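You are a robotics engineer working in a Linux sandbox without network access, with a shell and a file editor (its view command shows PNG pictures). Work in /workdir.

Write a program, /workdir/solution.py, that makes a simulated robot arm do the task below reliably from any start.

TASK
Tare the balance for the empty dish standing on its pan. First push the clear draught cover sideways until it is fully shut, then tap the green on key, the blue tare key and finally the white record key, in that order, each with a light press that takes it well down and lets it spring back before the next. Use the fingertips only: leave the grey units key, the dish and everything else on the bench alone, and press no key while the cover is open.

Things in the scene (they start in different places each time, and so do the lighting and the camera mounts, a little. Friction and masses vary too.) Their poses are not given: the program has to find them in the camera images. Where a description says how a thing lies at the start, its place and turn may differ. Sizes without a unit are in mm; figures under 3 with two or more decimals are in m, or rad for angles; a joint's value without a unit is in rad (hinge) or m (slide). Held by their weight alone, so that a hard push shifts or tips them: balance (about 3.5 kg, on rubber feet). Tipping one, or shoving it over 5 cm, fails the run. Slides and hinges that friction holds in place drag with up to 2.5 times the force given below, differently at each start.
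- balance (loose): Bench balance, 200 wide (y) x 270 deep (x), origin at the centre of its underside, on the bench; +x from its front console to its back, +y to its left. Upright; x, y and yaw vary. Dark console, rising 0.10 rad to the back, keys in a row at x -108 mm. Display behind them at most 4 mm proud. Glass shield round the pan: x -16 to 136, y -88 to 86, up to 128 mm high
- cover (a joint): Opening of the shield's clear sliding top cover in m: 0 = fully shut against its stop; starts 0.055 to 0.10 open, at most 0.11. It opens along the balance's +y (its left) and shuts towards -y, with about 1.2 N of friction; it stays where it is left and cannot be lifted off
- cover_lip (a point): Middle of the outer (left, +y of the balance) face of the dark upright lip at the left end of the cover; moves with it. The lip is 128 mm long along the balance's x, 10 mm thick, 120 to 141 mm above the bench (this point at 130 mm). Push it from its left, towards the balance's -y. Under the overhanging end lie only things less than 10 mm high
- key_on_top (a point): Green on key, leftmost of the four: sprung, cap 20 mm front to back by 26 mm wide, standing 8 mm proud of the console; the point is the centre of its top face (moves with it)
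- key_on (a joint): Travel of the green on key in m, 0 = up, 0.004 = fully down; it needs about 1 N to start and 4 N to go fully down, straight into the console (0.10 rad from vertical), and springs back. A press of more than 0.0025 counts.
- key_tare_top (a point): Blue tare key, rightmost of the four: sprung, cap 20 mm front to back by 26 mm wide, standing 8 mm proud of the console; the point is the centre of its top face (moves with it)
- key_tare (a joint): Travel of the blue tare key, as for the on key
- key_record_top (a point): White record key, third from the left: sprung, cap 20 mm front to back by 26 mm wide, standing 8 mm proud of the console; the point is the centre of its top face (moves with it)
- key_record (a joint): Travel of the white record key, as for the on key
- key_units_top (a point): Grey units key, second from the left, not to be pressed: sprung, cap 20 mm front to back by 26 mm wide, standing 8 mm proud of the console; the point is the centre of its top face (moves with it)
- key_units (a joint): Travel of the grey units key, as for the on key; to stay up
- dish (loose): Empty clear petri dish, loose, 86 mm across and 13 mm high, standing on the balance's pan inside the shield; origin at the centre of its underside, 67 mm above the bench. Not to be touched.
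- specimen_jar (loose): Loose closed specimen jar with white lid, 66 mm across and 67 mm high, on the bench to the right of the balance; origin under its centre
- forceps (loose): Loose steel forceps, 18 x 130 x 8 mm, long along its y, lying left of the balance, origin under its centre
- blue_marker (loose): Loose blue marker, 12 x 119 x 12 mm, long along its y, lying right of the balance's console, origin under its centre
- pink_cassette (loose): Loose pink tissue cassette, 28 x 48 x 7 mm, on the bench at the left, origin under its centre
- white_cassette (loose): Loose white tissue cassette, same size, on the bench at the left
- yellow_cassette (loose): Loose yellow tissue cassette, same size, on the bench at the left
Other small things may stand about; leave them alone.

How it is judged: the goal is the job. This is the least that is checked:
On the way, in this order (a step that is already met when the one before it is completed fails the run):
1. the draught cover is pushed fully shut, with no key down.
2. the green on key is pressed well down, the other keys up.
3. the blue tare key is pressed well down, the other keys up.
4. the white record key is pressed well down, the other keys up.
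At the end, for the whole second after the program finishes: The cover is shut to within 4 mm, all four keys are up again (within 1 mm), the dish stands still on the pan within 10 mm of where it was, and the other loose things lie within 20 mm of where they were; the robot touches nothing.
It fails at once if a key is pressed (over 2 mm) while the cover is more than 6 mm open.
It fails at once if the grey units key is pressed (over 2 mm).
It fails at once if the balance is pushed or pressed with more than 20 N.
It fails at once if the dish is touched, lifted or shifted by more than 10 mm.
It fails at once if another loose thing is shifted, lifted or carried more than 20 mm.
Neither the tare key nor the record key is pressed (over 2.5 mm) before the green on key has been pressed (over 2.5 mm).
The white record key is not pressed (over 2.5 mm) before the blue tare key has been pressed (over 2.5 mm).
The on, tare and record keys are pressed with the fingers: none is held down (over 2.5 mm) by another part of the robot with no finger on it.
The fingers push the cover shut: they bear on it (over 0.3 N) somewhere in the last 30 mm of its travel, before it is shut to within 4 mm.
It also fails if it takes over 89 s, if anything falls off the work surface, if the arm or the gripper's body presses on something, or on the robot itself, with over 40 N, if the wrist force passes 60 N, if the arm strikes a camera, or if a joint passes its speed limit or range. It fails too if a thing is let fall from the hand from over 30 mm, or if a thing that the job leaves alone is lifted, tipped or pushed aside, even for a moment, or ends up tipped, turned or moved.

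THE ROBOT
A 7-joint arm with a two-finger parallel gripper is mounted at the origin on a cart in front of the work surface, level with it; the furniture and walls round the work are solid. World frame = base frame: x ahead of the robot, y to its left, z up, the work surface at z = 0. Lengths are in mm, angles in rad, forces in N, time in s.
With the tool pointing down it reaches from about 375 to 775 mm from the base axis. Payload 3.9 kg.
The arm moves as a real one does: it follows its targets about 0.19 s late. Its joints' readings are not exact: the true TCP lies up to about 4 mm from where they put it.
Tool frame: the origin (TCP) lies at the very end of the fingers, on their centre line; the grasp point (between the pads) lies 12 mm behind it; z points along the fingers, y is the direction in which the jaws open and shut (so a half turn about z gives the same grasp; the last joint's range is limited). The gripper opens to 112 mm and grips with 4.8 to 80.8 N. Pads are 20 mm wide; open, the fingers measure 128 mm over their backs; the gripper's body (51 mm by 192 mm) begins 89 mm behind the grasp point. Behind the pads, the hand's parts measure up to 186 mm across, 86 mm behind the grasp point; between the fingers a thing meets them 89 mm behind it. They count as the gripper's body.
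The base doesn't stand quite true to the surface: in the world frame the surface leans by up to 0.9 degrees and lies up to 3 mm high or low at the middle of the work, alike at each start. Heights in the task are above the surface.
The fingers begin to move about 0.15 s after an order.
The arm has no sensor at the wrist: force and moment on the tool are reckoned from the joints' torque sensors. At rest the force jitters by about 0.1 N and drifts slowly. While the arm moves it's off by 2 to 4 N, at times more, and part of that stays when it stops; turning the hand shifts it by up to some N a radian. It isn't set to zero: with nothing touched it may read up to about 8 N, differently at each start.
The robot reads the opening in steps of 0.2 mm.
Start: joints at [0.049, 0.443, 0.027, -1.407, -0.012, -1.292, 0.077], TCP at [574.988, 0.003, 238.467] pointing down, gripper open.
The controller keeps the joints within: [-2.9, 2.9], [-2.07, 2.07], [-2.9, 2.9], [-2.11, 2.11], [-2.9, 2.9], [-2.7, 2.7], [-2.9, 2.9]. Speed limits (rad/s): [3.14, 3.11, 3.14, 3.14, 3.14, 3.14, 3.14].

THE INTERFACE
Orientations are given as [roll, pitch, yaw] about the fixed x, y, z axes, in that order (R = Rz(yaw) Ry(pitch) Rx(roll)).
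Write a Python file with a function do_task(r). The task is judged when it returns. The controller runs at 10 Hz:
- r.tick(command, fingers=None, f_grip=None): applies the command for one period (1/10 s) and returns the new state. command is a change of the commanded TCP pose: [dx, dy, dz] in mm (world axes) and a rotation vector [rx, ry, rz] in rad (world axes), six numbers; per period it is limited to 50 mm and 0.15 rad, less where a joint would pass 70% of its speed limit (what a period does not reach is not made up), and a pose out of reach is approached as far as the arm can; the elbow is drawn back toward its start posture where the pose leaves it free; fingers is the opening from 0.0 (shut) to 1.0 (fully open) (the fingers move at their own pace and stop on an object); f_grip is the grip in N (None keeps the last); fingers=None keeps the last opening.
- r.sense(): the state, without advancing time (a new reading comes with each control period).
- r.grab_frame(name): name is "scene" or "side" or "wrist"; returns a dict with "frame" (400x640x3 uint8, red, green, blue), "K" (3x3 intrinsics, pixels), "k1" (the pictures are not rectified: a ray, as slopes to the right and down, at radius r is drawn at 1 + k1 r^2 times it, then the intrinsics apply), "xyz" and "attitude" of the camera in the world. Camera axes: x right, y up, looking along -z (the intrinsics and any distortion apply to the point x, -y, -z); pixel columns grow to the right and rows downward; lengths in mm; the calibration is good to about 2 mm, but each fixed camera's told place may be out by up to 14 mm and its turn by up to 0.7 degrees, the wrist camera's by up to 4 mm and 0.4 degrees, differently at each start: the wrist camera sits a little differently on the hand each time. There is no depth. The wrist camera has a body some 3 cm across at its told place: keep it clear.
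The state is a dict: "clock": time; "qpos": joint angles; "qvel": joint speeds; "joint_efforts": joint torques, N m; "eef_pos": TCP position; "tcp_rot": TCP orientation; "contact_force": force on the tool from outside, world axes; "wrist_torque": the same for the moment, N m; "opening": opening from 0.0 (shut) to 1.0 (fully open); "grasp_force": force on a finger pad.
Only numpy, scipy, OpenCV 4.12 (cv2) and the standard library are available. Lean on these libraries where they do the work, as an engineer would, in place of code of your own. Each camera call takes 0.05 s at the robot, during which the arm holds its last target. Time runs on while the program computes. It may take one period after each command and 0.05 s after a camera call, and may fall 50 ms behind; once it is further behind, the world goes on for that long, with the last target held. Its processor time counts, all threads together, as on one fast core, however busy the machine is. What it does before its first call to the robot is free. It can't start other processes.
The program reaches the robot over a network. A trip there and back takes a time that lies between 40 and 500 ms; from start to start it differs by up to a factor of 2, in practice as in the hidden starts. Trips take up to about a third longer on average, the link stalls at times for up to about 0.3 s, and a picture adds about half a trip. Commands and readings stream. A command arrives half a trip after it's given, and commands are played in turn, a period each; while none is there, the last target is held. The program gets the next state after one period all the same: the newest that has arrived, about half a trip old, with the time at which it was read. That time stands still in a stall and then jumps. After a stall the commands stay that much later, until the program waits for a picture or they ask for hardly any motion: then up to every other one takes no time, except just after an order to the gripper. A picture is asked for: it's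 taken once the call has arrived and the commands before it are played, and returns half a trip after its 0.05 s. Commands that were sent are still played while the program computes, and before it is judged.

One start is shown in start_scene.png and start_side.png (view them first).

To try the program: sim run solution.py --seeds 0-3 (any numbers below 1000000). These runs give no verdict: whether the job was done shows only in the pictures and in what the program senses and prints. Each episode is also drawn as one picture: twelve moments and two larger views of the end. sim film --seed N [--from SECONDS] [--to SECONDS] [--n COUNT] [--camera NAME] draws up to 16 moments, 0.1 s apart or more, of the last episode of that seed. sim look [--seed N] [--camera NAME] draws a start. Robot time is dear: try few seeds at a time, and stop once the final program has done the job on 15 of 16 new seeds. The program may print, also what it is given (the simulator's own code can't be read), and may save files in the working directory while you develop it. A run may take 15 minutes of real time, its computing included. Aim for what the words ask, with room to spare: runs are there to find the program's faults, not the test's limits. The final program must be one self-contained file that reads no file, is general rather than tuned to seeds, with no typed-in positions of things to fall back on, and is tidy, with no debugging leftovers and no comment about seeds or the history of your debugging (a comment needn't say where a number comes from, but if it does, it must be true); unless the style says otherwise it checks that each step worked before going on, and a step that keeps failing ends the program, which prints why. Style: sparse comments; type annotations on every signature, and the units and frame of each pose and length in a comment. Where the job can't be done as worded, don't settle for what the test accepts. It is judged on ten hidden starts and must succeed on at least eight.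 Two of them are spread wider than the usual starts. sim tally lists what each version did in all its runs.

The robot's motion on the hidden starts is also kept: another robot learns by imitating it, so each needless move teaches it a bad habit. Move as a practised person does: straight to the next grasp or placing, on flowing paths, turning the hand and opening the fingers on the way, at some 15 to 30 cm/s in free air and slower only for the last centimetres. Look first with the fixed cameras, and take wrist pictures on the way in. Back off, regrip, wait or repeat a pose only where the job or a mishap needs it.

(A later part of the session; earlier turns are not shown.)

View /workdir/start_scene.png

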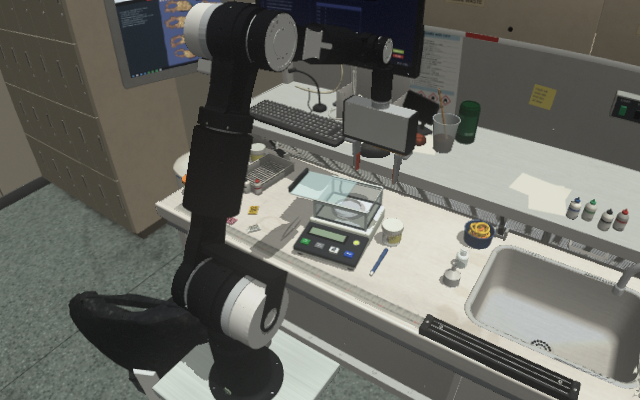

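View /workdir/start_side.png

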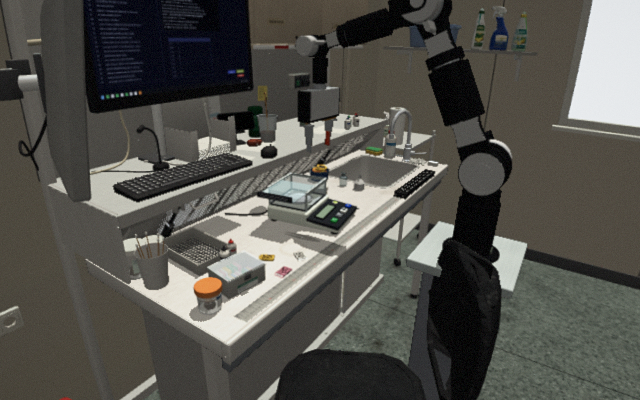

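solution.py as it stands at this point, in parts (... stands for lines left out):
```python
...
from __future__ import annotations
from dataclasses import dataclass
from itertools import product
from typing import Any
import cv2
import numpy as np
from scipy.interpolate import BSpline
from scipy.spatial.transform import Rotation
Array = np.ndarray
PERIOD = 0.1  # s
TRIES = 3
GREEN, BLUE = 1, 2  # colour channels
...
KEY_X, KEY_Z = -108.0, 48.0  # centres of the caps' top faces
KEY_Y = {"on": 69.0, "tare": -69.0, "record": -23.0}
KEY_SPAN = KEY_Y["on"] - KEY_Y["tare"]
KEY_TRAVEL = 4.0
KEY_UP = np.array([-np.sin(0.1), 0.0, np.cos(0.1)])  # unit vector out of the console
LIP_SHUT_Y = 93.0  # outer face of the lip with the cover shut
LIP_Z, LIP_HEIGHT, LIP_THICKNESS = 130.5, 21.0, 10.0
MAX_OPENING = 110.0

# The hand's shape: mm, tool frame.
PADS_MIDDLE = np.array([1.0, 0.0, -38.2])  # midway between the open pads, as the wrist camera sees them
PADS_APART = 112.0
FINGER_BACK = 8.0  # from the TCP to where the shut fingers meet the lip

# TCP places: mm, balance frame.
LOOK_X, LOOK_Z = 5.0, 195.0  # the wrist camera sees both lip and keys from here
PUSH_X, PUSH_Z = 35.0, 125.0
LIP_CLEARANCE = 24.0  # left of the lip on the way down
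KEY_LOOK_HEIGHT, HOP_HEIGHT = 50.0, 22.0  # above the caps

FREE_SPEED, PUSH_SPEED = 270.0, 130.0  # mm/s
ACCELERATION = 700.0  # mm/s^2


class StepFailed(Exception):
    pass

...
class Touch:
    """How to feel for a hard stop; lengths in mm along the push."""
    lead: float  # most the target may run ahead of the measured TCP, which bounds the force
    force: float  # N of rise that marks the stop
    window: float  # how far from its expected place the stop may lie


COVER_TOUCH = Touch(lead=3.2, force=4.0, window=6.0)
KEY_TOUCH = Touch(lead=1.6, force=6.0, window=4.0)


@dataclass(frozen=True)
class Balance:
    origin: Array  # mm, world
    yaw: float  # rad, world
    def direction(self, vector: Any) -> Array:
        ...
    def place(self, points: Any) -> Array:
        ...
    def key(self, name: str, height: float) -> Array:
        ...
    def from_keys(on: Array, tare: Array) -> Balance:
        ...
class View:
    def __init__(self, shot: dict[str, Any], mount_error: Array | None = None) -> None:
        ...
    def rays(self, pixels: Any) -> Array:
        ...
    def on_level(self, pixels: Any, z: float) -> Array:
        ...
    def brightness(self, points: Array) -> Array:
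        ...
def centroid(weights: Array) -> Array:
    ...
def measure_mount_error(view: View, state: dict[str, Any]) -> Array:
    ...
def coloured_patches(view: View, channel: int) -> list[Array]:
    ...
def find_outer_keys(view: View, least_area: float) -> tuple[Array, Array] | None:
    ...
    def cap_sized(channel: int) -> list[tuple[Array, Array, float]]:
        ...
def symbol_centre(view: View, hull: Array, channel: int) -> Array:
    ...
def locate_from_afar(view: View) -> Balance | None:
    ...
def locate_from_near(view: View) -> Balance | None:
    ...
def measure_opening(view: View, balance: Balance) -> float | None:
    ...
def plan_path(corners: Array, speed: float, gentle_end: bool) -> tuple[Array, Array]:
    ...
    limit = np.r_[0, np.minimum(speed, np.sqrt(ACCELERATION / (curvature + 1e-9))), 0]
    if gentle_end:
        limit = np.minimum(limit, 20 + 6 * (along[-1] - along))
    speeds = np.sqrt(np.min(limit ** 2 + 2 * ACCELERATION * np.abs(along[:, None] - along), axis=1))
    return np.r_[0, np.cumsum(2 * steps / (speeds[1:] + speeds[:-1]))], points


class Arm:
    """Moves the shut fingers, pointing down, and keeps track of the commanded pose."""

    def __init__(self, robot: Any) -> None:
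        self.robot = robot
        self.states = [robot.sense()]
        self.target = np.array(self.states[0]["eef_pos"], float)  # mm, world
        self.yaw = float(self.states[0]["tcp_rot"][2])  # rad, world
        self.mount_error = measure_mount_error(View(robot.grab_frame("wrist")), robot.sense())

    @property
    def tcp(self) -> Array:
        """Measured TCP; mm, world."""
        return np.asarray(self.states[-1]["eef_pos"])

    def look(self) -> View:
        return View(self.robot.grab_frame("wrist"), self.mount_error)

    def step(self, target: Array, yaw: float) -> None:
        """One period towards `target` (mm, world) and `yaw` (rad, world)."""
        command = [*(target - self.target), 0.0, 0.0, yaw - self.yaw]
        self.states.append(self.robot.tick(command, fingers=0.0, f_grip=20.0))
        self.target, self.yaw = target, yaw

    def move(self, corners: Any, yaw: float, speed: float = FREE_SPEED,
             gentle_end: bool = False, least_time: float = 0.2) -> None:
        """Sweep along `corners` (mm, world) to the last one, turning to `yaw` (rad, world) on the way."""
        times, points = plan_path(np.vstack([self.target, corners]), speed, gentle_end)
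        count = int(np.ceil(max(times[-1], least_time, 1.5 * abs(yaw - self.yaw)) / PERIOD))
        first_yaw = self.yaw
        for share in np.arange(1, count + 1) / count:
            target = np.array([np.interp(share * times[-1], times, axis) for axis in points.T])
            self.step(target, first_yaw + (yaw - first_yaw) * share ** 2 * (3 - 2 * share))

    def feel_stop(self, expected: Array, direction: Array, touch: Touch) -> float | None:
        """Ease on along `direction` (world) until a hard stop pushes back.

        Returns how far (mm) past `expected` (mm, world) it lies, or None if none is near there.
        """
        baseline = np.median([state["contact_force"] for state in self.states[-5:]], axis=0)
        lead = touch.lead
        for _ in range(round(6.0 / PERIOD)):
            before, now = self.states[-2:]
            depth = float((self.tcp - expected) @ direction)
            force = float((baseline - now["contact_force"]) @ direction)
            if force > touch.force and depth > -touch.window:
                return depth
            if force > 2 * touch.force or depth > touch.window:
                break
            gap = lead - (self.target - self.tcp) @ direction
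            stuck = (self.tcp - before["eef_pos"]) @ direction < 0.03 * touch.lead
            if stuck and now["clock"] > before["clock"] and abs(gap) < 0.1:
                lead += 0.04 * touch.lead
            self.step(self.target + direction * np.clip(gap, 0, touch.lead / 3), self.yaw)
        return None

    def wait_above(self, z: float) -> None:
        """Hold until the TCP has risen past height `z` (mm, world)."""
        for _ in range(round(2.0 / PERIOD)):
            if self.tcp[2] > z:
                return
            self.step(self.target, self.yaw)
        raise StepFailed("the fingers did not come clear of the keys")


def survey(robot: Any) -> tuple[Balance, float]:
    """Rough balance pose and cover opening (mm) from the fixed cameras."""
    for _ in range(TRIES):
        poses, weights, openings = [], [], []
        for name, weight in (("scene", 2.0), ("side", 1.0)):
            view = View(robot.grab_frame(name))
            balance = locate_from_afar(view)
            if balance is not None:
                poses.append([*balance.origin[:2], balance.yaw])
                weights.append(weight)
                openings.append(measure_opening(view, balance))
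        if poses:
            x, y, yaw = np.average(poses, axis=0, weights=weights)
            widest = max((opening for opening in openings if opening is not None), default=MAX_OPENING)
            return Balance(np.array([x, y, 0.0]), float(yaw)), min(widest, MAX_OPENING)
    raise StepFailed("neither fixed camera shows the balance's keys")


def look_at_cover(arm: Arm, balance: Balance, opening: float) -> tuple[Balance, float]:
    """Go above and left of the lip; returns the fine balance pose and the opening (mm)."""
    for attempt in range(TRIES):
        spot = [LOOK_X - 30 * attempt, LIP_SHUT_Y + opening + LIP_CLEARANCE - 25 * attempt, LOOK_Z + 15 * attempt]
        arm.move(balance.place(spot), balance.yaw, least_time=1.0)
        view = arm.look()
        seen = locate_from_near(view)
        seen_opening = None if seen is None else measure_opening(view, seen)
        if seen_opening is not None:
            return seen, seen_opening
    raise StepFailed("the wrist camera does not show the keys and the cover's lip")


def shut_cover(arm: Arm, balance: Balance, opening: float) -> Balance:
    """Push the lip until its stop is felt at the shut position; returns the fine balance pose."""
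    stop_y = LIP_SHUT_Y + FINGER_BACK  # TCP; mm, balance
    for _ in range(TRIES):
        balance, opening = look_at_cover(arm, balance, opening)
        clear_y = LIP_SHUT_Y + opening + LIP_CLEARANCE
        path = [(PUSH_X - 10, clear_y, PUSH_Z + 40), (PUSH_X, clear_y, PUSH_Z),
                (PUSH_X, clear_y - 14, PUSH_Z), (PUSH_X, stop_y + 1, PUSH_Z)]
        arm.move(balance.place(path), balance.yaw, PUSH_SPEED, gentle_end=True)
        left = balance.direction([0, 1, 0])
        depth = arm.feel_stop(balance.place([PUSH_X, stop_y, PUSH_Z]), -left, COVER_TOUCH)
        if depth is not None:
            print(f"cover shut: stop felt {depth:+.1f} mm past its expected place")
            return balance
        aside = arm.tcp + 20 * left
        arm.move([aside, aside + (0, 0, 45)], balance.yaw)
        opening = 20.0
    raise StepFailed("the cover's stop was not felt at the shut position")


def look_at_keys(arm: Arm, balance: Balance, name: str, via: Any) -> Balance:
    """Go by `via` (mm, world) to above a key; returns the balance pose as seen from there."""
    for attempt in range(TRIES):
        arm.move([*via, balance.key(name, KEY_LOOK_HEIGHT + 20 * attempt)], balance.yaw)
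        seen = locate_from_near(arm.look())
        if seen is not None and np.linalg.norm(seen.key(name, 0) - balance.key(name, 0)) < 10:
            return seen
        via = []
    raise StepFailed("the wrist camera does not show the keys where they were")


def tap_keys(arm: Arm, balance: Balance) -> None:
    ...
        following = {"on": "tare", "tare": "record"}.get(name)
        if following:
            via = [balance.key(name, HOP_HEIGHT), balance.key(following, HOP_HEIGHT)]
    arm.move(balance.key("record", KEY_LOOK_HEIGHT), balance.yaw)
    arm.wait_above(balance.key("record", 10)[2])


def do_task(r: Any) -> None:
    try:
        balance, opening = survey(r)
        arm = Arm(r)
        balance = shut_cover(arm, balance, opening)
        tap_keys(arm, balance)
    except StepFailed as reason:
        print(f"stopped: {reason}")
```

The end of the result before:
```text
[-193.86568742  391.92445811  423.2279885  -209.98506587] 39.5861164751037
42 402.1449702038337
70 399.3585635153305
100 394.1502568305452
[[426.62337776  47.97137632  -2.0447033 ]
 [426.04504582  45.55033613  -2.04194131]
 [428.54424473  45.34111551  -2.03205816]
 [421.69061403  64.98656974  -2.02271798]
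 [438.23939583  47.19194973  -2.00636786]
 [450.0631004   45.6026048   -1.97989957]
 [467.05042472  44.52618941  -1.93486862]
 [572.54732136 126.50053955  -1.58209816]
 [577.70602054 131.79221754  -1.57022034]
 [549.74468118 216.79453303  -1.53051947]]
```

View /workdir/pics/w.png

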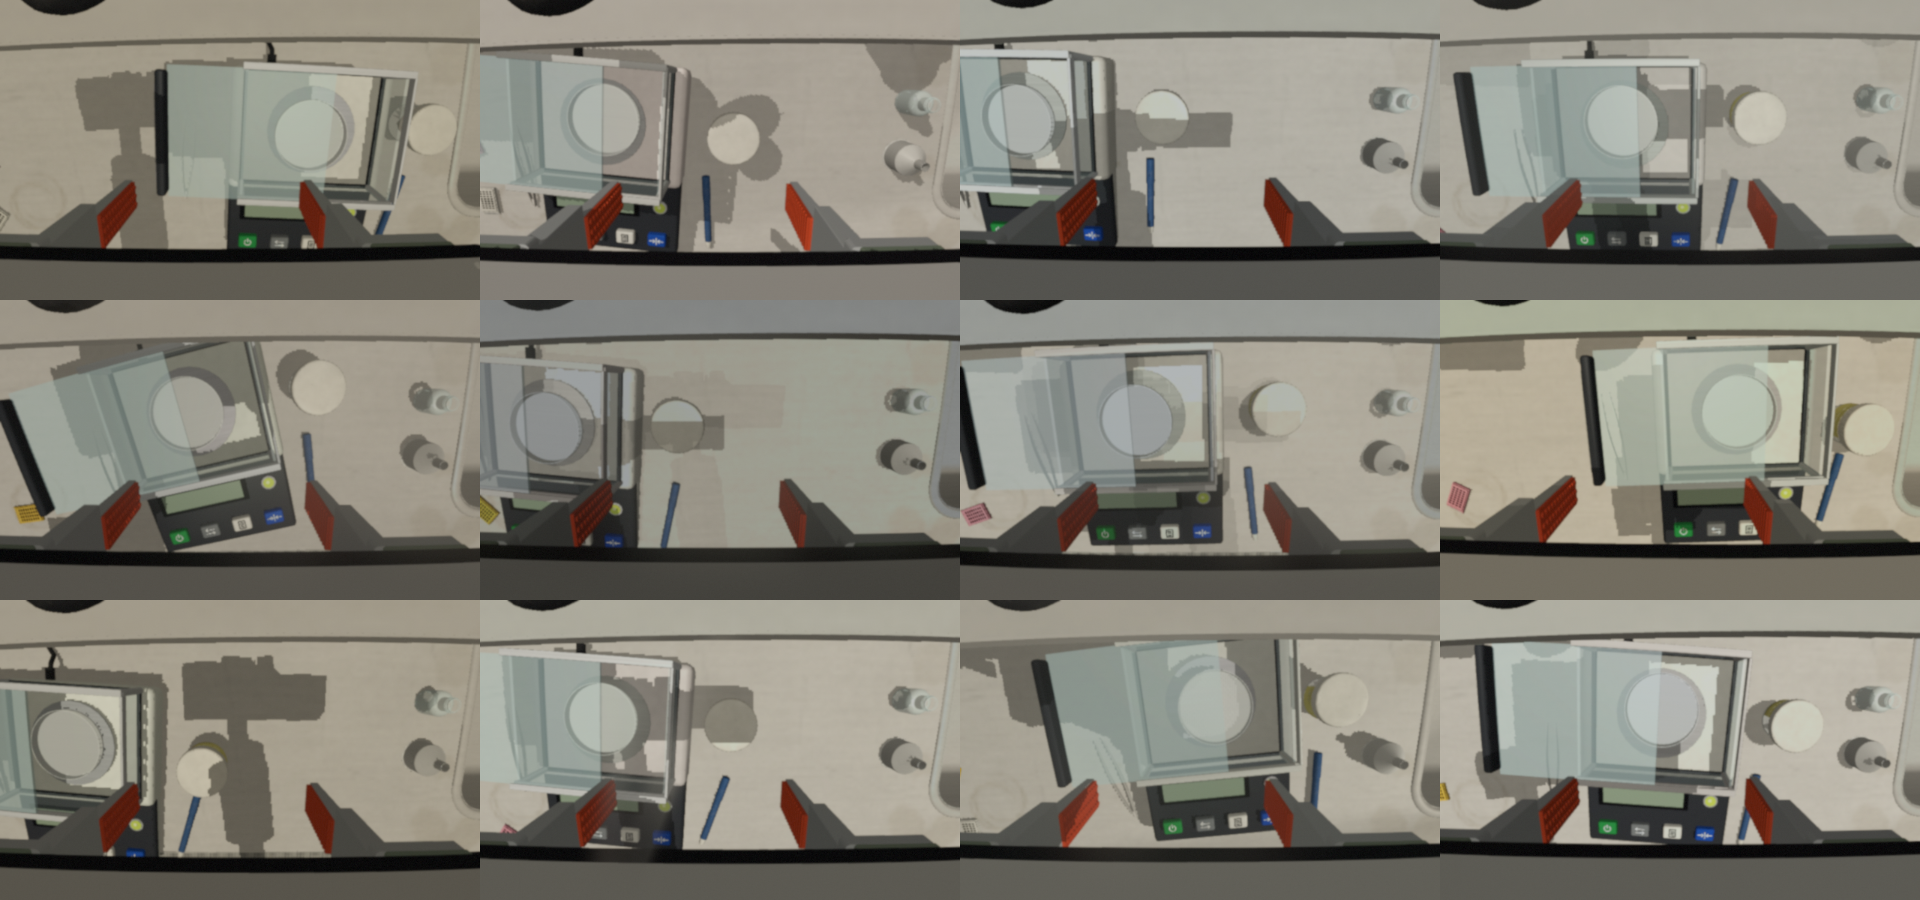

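```bash
cd /workdir; python3 - <<'E'
s=open('solution.py').read()
def rep(a,b):
    global s
    assert s.count(a)==1,a
    s=s.replace(a,b)
rep('[1.0, 0.0, -38.2]','[1.0, 0.0, -37.4]')
rep('''FINGER_BACK = 8.0  # from the TCP to where the shut fingers meet the lip
''','''FINGER_BACK = 8.0  # from the TCP to where the shut fingers meet the lip
FINGER_HALF_WIDTH = 10.0
''')
rep('''FREE_SPEED, PUSH''','''# Nearer the base axis than this (mm) the elbow runs short of range, and the hand leans its wrist outwards.
UPRIGHT_REACH = 415.0
LEAN_PER_MM, MAX_LEAN = 0.003, 0.12  # rad/mm, rad

FREE_SPEED, PUSH''')
rep('lead=3.2, force=4.0, window=6.0','lead=2.8, force=4.0, window=4.5')
rep('lead=1.6, force=6.0, window=4.0','lead=1.5, force=6.0, window=4.5')
a=s.index('class Arm:');b=s.index('def survey')
s=s[:a]+'''class Arm:
    """Moves the shut fingers and keeps track of the commanded pose."""

    def __init__(self, robot: Any) -> None:
        self.robot = robot
        self.states = [robot.sense()]
        self.target = np.array(self.states[0]["eef_pos"], float)  # mm, world
        self.attitude = Rotation.from_euler("xyz", self.states[0]["tcp_rot"])  # tool in the world
        self.mount_error = measure_mount_error(View(robot.grab_frame("wrist")), robot.sense())

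    @property
    def tcp(self) -> Array:
        """Measured TCP; mm, world."""
        return np.asarray(self.states[-1]["eef_pos"])

    def look(self) -> View:
        return View(self.robot.grab_frame("wrist"), self.mount_error)

    def step(self, target: Array, turn: Any = (0.0, 0.0, 0.0)) -> None:
        """One period towards `target` (mm, world), turning by the rotation vector `turn` (rad, world)."""
        self.states.append(self.robot.tick([*(target - self.target), *turn], fingers=0.0, f_grip=20.0))
        self.target, self.attitude = target, Rotation.from_rotvec(turn) * self.attitude

    def move(self, corners: Any, attitude: Rotation | None = None, speed: float = FREE_SPEED,
             gentle_end: bool = False, least_time: float = 0.2) -> None:
        """Sweep along `corners` (mm, world) to the last one, turning to `attitude` (world) on the way."""
        times, points = plan_path(np.vstack([self.target, corners]), speed, gentle_end)
        turn = np.zeros(3) if attitude is None else (attitude * self.attitude.inv()).as_rotvec()
        count = int(np.ceil(max(times[-1], least_time, 1.5 * np.linalg.norm(turn)) / PERIOD))
        shares = np.linspace(0, 1, count + 1)
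        for share, turn_share in zip(shares[1:], np.diff(shares ** 2 * (3 - 2 * shares))):
            target = np.array([np.interp(share * times[-1], times, axis) for axis in points.T])
            self.step(target, turn * turn_share)

    def feel_stop(self, expected: Array, direction: Array, touch: Touch) -> float | None:
        """Ease on along `direction` (world) until a hard stop pushes back.

        Returns how far (mm) past `expected` (mm, world) it lies, or None if none is near there.
        """
        lead = touch.lead
        for _ in range(round(6.0 / PERIOD)):
            depths = (np.array([state["eef_pos"] for state in self.states]) - expected) @ direction
            forces = -np.array([state["contact_force"] for state in self.states]) @ direction
            rise = forces[-1] - np.median(forces[depths < -touch.window - 1][-5:])
            if rise > touch.force and depths[-1] > -touch.window:
                return float(depths[-1])
            if rise > 2 * touch.force or depths[-1] > touch.window:
                break
            gap = lead - (self.target - self.tcp) @ direction
            fresh = self.states[-1]["clock"] > self.states[-2]["clock"]
            if fresh and abs(gap) < 0.1 and depths[-1] - depths[-2] < 0.03 * touch.lead:
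                lead += 0.04 * touch.lead  # held by friction, short of the stop's force
            self.step(self.target + direction * np.clip(gap, 0, touch.lead / 3))
        return None

    def wait_above(self, z: float) -> None:
        """Hold until the TCP has risen past height `z` (mm, world)."""
        for _ in range(round(2.0 / PERIOD)):
            if self.tcp[2] > z:
                return
            self.step(self.target)
        raise StepFailed("the fingers did not come clear of the keys")


def pointing_down(yaw: float, lean: float = 0.0) -> Rotation:
    """Tool attitude in the world, its wrist leaning ahead by `lean`; rad."""
    return Rotation.from_euler("xyz", [np.pi, lean, yaw])


'''+s[b:]
rep('arm.move(balance.place(spot), balance.yaw, least_time=1.0)','arm.move(balance.place(spot), pointing_down(balance.yaw), least_time=1.0)')
rep('stop_y + 1, PUSH_Z)]','stop_y, PUSH_Z)]')
rep('balance.place(path), balance.yaw, PUSH_SPEED','balance.place(path), pointing_down(balance.yaw), PUSH_SPEED')
rep('aside + (0, 0, 45)], balance.yaw)','aside + (0, 0, 45)])')
a=s.index('def look_at_keys');b=s.index('def do_task')
s=s[:a]+'''def look_at_keys(arm: Arm, balance: Balance, name: str, via: Any, attitude: Rotation) -> Balance:
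    """Go by `via` (mm, world) to above a key, just clear of hiding it; returns the pose seen from there."""
    for attempt in range(TRIES):
        spot = balance.key(name, KEY_LOOK_HEIGHT + 20 * attempt) + balance.direction([-6, 0, 0])
        arm.move([*via, spot], attitude)
        seen = locate_from_near(arm.look())
        if seen is not None and np.linalg.norm(seen.key(name, 0) - balance.key(name, 0)) < 10:
            return seen
        via = []
    raise StepFailed("the wrist camera does not show the keys where they were")


def tap_keys(arm: Arm, balance: Balance) -> None:
    """From the shut cover, go round the shield's corner and tap each key down to its stop."""
    nearest = min(np.linalg.norm(balance.key(name, 0)[:2]) for name in KEY_Y)
    lean = float(np.clip((UPRIGHT_REACH - nearest) * LEAN_PER_MM, 0, MAX_LEAN))
    attitude = pointing_down(balance.yaw, lean)
    round_corner = [(PUSH_X - 3, LIP_SHUT_Y + 24, PUSH_Z), (-60, LIP_SHUT_Y + 20, PUSH_Z)]
    balance = look_at_keys(arm, balance, "on", balance.place(round_corner), attitude)
    expected = -KEY_TRAVEL + FINGER_HALF_WIDTH * lean  # TCP above a cap's rest height at the stop; mm
    felt: list[float] = []  # the same, as felt on each key so far
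    last = None
    for name in ("on", "tare", "record"):
        for _ in range(TRIES):
            hop = [balance.key(last, HOP_HEIGHT), balance.key(name, HOP_HEIGHT)] if last else []
            height = float(np.mean([expected, *felt]))
            bottom = balance.key(name, height)
            arm.move([*hop, balance.key(name, 10), balance.key(name, height - 0.3)], gentle_end=True)
            depth = arm.feel_stop(bottom, -balance.direction(KEY_UP), KEY_TOUCH)
            if depth is not None:
                break
            balance, last = look_at_keys(arm, balance, name, [], attitude), None
        else:
            raise StepFailed(f"the {name} key's stop was not felt")
        felt.append(height - depth)
        last = name
        print(f"{name} key pressed: stop felt {depth:+.1f} mm past its expected place")
    arm.move(balance.key("record", KEY_LOOK_HEIGHT))
    arm.wait_above(balance.key("record", 10)[2])


'''+s[b:]
open('solution.py','w').write(s)
E
cat solution.py wrap.txt > dev.py; sim run dev.py --seeds 10-15 | tee run.txt; python3 show.py no $(grep LOG run.txt | awk '{print $2}')
```

View /workdir/pics/w.png

```text
seed 10: ran (15.08 s)
  peaks (forces smoothed over 0.04 s; joint_speed as a share of its limit): {'wrist_N': 11.75, 'joint_speed': 0.22}
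  printed:
    cover shut: stop felt +0.1 mm past its expected place
    on key pressed: stop felt +0.2 mm past its expected place
    tare key pressed: stop felt -1.1 mm past its expected place
    record key pressed: stop felt -0.3 mm past its expected place
    LOG 91b11996 t 12.7833
seed 11: ran (15.85 s)
  peaks (forces smoothed over 0.04 s; joint_speed as a share of its limit): {'wrist_N': 11.27, 'joint_speed': 0.24}
  printed:
    cover shut: stop felt -0.7 mm past its expected place
    on key pressed: stop felt +1.0 mm past its expected place
    tare key pressed: stop felt -0.6 mm past its expected place
    record key pressed: stop felt +0.0 mm past its expected place
    LOG 1d4ef980 t 13.6417
seed 12: ran (16.75 s)
  peaks (forces smoothed over 0.04 s; joint_speed as a share of its limit): {'wrist_N': 13.65, 'joint_speed': 0.25}
  printed:
    cover shut: stop felt -0.6 mm past its expected place
    on key pressed: stop felt +0.0 mm past its expected place
    tare key pressed: stop felt -0.9 mm past its expected place
    record key pressed: stop felt -0.3 mm past its expected place
    LOG 23a60769 t 14.2583
seed 13: ran (15.62 s)
  peaks (forces smoothed over 0.04 s; joint_speed as a share of its limit): {'wrist_N': 11.7, 'joint_speed': 0.23}
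  printed:
    cover shut: stop felt -1.5 mm past its expected place
    on key pressed: stop felt +1.3 mm past its expected place
    tare key pressed: stop felt -0.5 mm past its expected place
    record key pressed: stop felt +0.2 mm past its expected place
    LOG 637b858c t 13.3083
seed 14: ran (14.49 s)
  peaks (forces smoothed over 0.04 s; joint_speed as a share of its limit): {'wrist_N': 12.58, 'joint_speed': 0.22}
  printed:
    cover shut: stop felt +0.4 mm past its expected place
    on key pressed: stop felt -0.7 mm past its expected place
    tare key pressed: stop felt -1.2 mm past its expected place
    record key pressed: stop felt -0.5 mm past its expected place
    LOG 46caae42 t 12.3167
seed 15: ran (15.9 s)
  peaks (forces smoothed over 0.04 s; joint_speed as a share of its limit): {'wrist_N': 28.39, 'joint_speed': 0.25}
  printed:
    cover shut: stop felt +2.8 mm past its expected place
    on key pressed: stop felt -2.5 mm past its expected place
    tare key pressed: stop felt -2.3 mm past its expected place
    record key pressed: stop felt -1.7 mm past its expected place
    LOG 6291a189 t 13.4583
seed 10 drawn, picture: /workdir/pics/film_17_10.png
seed 11 drawn, picture: /workdir/pics/film_17_11.png
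seed 12 drawn, picture: /workdir/pics/film_17_12.png
seed 13 drawn, picture: /workdir/pics/film_17_13.png
seed 14 drawn, picture: /workdir/pics/film_17_14.png
seed 15 drawn, picture: /workdir/pics/film_17_15.png
6 run
91b11996 mount [ 2.9 -1.6 -1.9] [(array([528.1, -98.7,   1.2]), -0.047), (array([526.8, -98.3,   0.8]), -0.048)] open 79.0 q4min -2.054
   [0.8s 6.5N at [ 36.5 100.5 126.0]] [1.0s 11.4N at [-107.4   68.4   43.6]] [0.6s 5.3N at [-105.9  -70.1   45.1]] [1.1s 9.5N at [-107.0  -22.8   44.5]]
1d4ef980 mount [-1.0 -2.5 -1.7] [(array([540.6, 141.1,   1.9]), -0.104), (array([538.6, 140.8,  -0.4]), -0.1)] open 65.0 q4min -2.028
   [0.8s 4.9N at [ 37.9 102.0 128.2]] [1.3s 10.2N at [-106.5   67.3   42.9]] [0.8s 10.9N at [-106.9  -69.0   44.0]] [1.2s 10.7N at [-107.0  -22.0   43.6]]
23a60769 mount [0.7 0.6 3.4] [(array([543.7, 205.5,  -1.8]), -0.04), (array([543.4, 206.4,  -1.8]), -0.039)] open 72.0 q4min -1.972
   [0.9s 7.0N at [ 36.1 100.6 125.9]] [1.0s 13.1N at [-106.5   67.7   43.8]] [0.6s 9.0N at [-106.8  -68.9   45.0]] [1.2s 12.2N at [-106.7  -22.1   44.4]]
637b858c mount [-1.7 -0.2  2.0] [(array([533.3,  58.2,   1.6]), -0.009), (array([531.9,  59.3,   0.7]), -0.006)] open 60.0 q4min -2.046
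   [0.6s 7.0N at [ 37.3 101.2 126.4]] [1.4s 9.8N at [-107.1   67.4   42.6]] [0.8s 11.0N at [-107.3  -69.8   43.7]] [1.3s 11.9N at [-106.6  -22.4   43.2]]
46caae42 mount [-0.7 -2.2  1.4] [(array([552.1,  34.1,  -0.8]), 0.235), (array([550.8,  34.2,  -1.0]), 0.236)] open 85.0 q4min -2.025
   [0.9s 7.1N at [ 36.0 100.2 125.5]] [0.6s 11.0N at [-107.9   68.1   44.6]] [0.5s 7.8N at [-106.2  -70.5   45.7]] [1.0s 8.6N at [-107.5  -24.3   45.2]]
6291a189 mount [ 2.5 -2.2  6.1] [(array([538.9, 199.7,  -3.2]), -0.093), (array([536.8, 198.4,  -5.0]), -0.089)] open 82.0 q4min -1.999
   [1.6s 5.9N at [ 37.8  99.5 127.6]] [0.4s 25.3N at [-108.7   70.0   46.2]] [0.5s 25.1N at [-106.8  -68.3   47.6]] [0.6s 10.5N at [-106.3  -22.8   47.8]]
```

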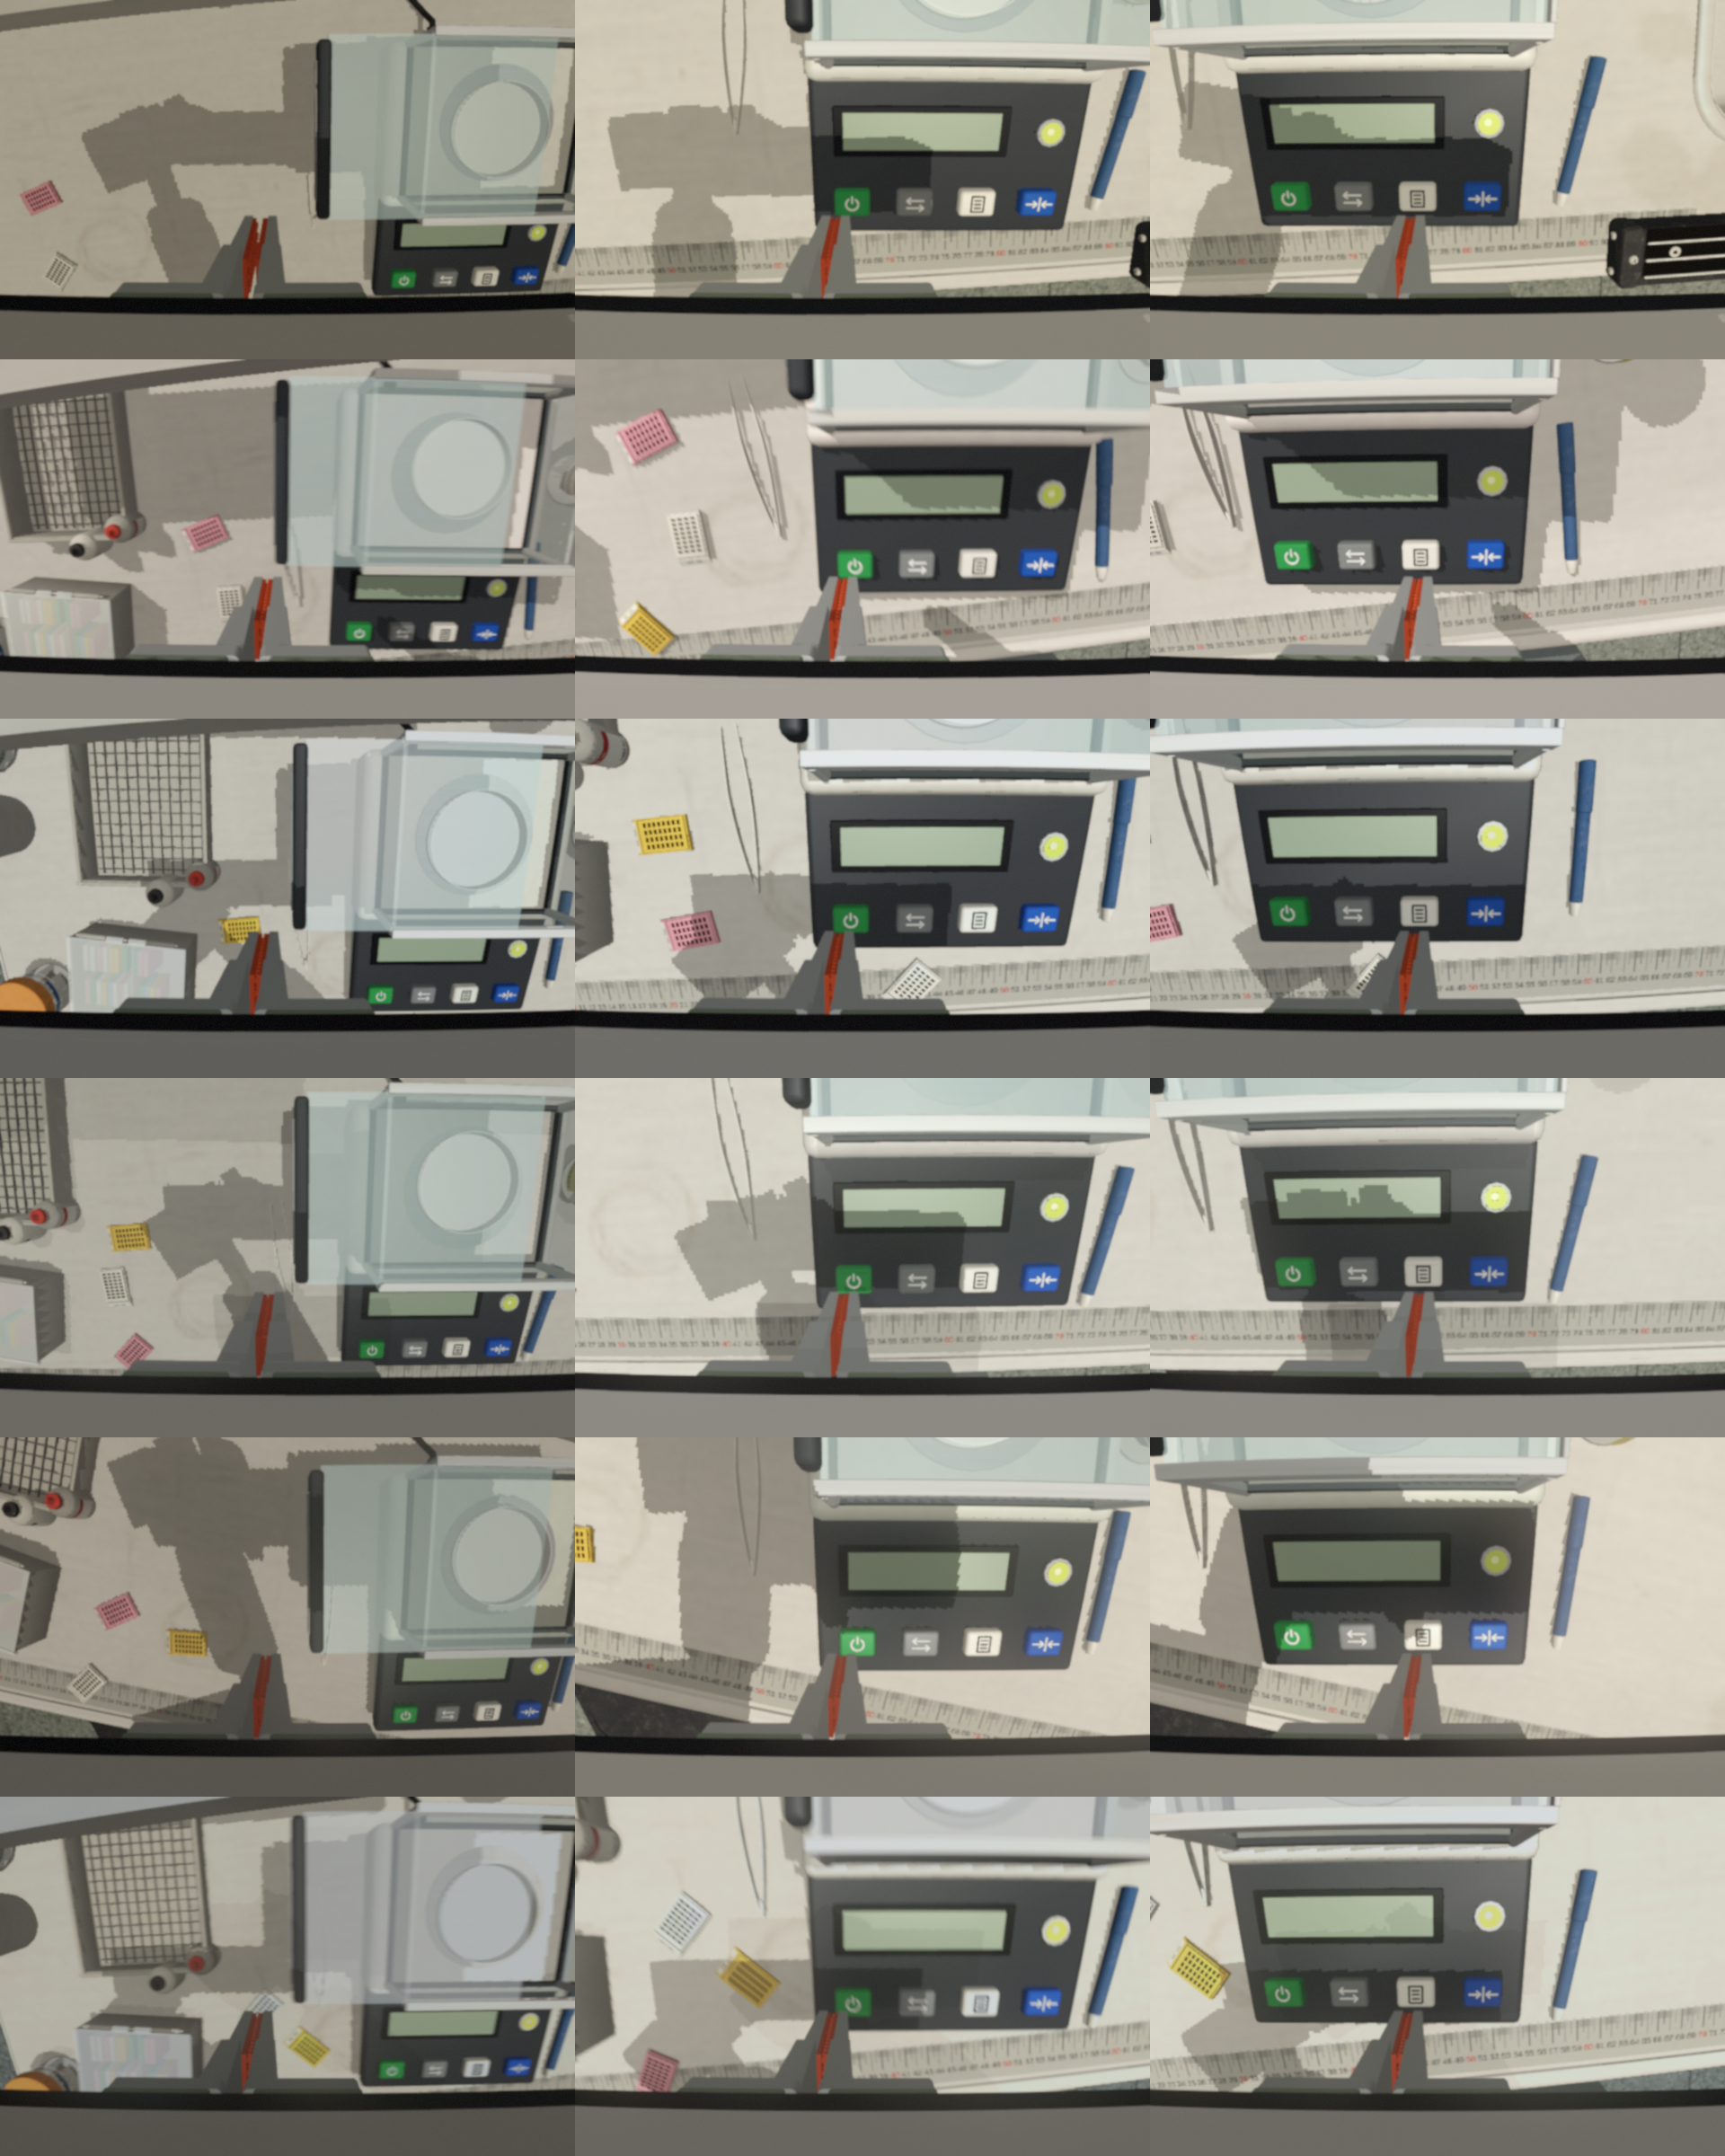

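```bash
cd /workdir; cat > p.py <<'E'
import pickle,glob,numpy as np,cv2
names='98a61d23 74135603 91b11996 1d4ef980 23a60769 637b858c 46caae42 6291a189'.split()
rows=[]
for n in names:
    s0,log,pics,end=pickle.load(open(f'data/r_{n}.pkl','rb'))
    f=[p for p in pics if p[0]=='wrist'][0][1]['frame'];a=f.astype(np.float32);R,G,B=cv2.split(a)
    m=((G<.55*R)&(B<.45*R)&(R>30)).astype(np.uint8)*255
    red=np.clip((R-2*G+B)*3,0,255).astype(np.uint8)
    crop=lambda x:cv2.resize(np.hstack([x[225:345,115:200],x[225:345,385:460]]),None,fx=2,fy=2,interpolation=cv2.INTER_NEAREST)
    rows.append(np.hstack([crop(f),crop(np.dstack([m]*3)),crop(np.dstack([red]*3))]))
cv2.imwrite('pics/w.png',np.vstack([np.hstack(rows[i:i+2]) for i in range(0,8,2)])[...,::-1])
E
python3 p.py; python3 show.py touch 6291a189 | tail -62; python3 p.py
```

View /workdir/pics/w.png

```text
6291a189 mount [ 2.5 -2.2  6.1] [(array([538.9, 199.7,  -3.2]), -0.093), (array([536.8, 198.4,  -5.0]), -0.089)] open 82.0 q4min -1.999
move 4.95 [ 37.3 104.1 126.8] [ 37.8 137.9 127.1] [-1.3  3.2 -0.9]
move 5.05 [ 37.3 102.4 126.8] [ 37.8 125.6 127.5] [-0.1  2.1 -1.1]
feel 5.13 [ 37.3 102.4 126.8] [ 37.8 116.9 127.7] [-0.8  2.4 -0.5]
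feel 5.24 [ 37.3 102.4 126.8] [ 37.8 109.2 127.8] [-1.0  1.5 -1.3]
feel 5.34 [ 37.3 102.4 126.8] [ 37.8 105.4 127.7] [-1.1  2.3 -0.8]
feel 5.43 [ 37.3 102.4 126.8] [ 37.8 103.6 127.8] [-1.9  1.6  0.1]
feel 5.54 [ 37.3 101.4 126.8] [ 37.7 102.9 127.7] [-1.7  1.9  1.2]
feel 5.64 [ 37.3 100.5 126.8] [ 37.7 102.7 127.7] [-1.8  2.5  1.8]
feel 5.74 [ 37.3  99.9 126.8] [ 37.8 102.5 127.7] [-2.3  2.5  2.4]
feel 5.83 [ 37.3  99.6 126.8] [ 37.8 102.1 127.6] [-2.6  2.3  3.4]
feel 5.94 [ 37.3  99.3 126.8] [ 37.8 101.7 127.5] [-1.5  1.2  1.8]
feel 6.04 [ 37.3  98.8 126.8] [ 37.8 101.1 127.5] [-1.1  2.2  0.9]
feel 6.12 [ 37.3  98.3 126.8] [ 37.8 100.3 127.5] [-1.4  1.8  1.4]
feel 6.24 [ 37.3  97.5 126.8] [ 37.8  99.6 127.5] [-1.0  2.9  2.2]
feel 6.35 [ 37.3  96.8 126.8] [ 37.8  99.6 127.6] [-0.9  3.8  2.0]
feel 6.42 [ 37.3  96.7 126.8] [ 37.8  99.6 127.6] [-0.7  4.8  1.8]
feel 6.54 [ 37.3  96.6 126.8] [ 37.8  99.5 127.6] [-0.3  6.2  1.6]
feel 6.57 [ 37.3  96.5 126.8] [ 37.8  99.5 127.6] [-0.1  6.7  1.5]
move 6.57 [ 36.6  99.7 126.8] [ 37.8  99.5 127.6] [-0.1  6.7  1.5]
move 6.84 [ 31.5 107.7 126.8] [ 37.7  99.5 127.6] [0.1 8.8 1.2]
move 6.94 [ 18.8 114.1 126.8] [ 37.8  99.5 127.7] [0.0 8.9 1.2]
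move 7.05 [ -1.7 116.7 126.8] [ 37.8  99.5 127.7] [0.2 9.1 1.3]
move 8.78 [-107.8   69.0   45.8] [-112.7   72.7   87.5] [ 0.2 -1.0  2.3]
move 8.88 [-107.6   69.0   43.7] [-112.3   72.7   74.1] [0.4 0.6 2.3]
feel 8.97 [-107.6   69.0   43.7] [-111.3   71.7   62.0] [ 0.5 -0.9  0.5]
feel 9.07 [-107.6   69.0   43.7] [-109.9   70.4   53.1] [-0.7 -0.8  1.6]
feel 9.18 [-107.6   69.0   43.7] [-109.0   70.0   47.8] [-2.0  1.3  4.7]
feel 9.28 [-107.6   69.0   43.7] [-108.8   70.0   46.4] [-7.1  1.2 23.6]
move 9.37 [-107.9   68.8   46.8] [-108.7   70.0   46.3] [-9.1  1.7 24.3]
move 9.47 [-108.7   65.0   54.8] [-108.7   70.0   46.3] [-10.5   2.4  26.7]
move 9.56 [-109.5   54.0   62.4] [-108.7   70.0   46.2] [-10.8   3.5  27.6]
move 9.68 [-110.0   35.2   67.5] [-108.7   69.9   46.3] [-11.0   5.6  26.9]
move 10.56 [-107.9  -69.0   46.9] [-110.4  -61.3   66.3] [-0.3 -0.3  0.7]
move 10.68 [-107.7  -69.0   45.0] [-109.1  -66.6   64.2] [ 0.3 -1.6  0.3]
feel 10.77 [-107.7  -69.0   45.0] [-107.4  -67.2   61.9] [-0.1 -0.8  0.9]
feel 10.88 [-107.7  -69.0   45.0] [-107.2  -67.9   55.0] [-1.0 -0.7  1.0]
feel 10.94 [-107.7  -69.0   45.0] [-107.3  -68.2   51.8] [-0.8 -0.1  3.2]
feel 10.94 [-107.7  -69.0   45.0] [-107.3  -68.2   51.8] [-0.8 -0.1  3.2]
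feel 11.18 [-107.7  -69.0   45.0] [-106.8  -68.2   47.6] [-5.4  1.3 25.3]
move 11.28 [-108.1  -68.9   48.4] [-106.8  -68.3   47.6] [-5.8  1.4 25.5]
move 11.38 [-109.0  -66.6   58.4] [-106.8  -68.3   47.6] [-6.1  1.6 25.4]
move 11.47 [-109.9  -59.5   66.7] [-106.7  -68.3   47.6] [-6.1  2.3 25.4]
move 11.57 [-110.2  -46.7   69.9] [-106.8  -68.3   47.6] [-6.3  3.3 25.3]
move 12.07 [-108.0  -23.0   47.9] [-109.6  -50.0   66.1] [-0.9 -0.0 -0.4]
move 12.18 [-107.8  -23.0   45.7] [-107.8  -36.3   69.9] [ 0.5 -2.4  2.8]
feel 12.28 [-107.8  -23.0   45.7] [-108.5  -27.9   68.0] [ 0.3 -0.1  1.9]
feel 12.37 [-107.8  -23.0   45.7] [-109.4  -25.4   62.3] [-0.4  1.1  2.9]
feel 12.46 [-107.8  -23.0   45.7] [-108.0  -23.9   56.2] [0.1 0.0 1.7]
feel 12.55 [-107.8  -23.0   45.7] [-107.0  -23.0   51.6] [-0.9 -2.5  2.5]
feel 12.68 [-107.8  -23.0   45.7] [-106.4  -22.8   48.6] [-2.3 -3.9  5.3]
feel 12.78 [-107.8  -23.0   45.7] [-106.3  -22.8   47.8] [-3.0 -3.6 12.0]
move 12.88 [-108.1  -23.0   48.6] [-106.3  -22.8   47.8] [-3.4 -3.9 12.4]
move 12.97 [-108.9  -23.0   57.3] [-106.3  -22.8   47.8] [-3.5 -4.1 12.5]
move 13.07 [-110.4  -23.0   71.7] [-106.3  -22.8   47.8] [-3.5 -3.8 12.5]
move 13.18 [-111.8  -23.0   86.2] [-106.3  -22.8   47.8] [-3.5 -3.9 12.6]
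   [1.6s 5.9N at [ 37.8  99.5 127.6]] [0.4s 25.3N at [-108.7   70.0   46.2]] [0.5s 25.1N at [-106.8  -68.3   47.6]] [0.6s 10.5N at [-106.3  -22.8   47.8]]
```

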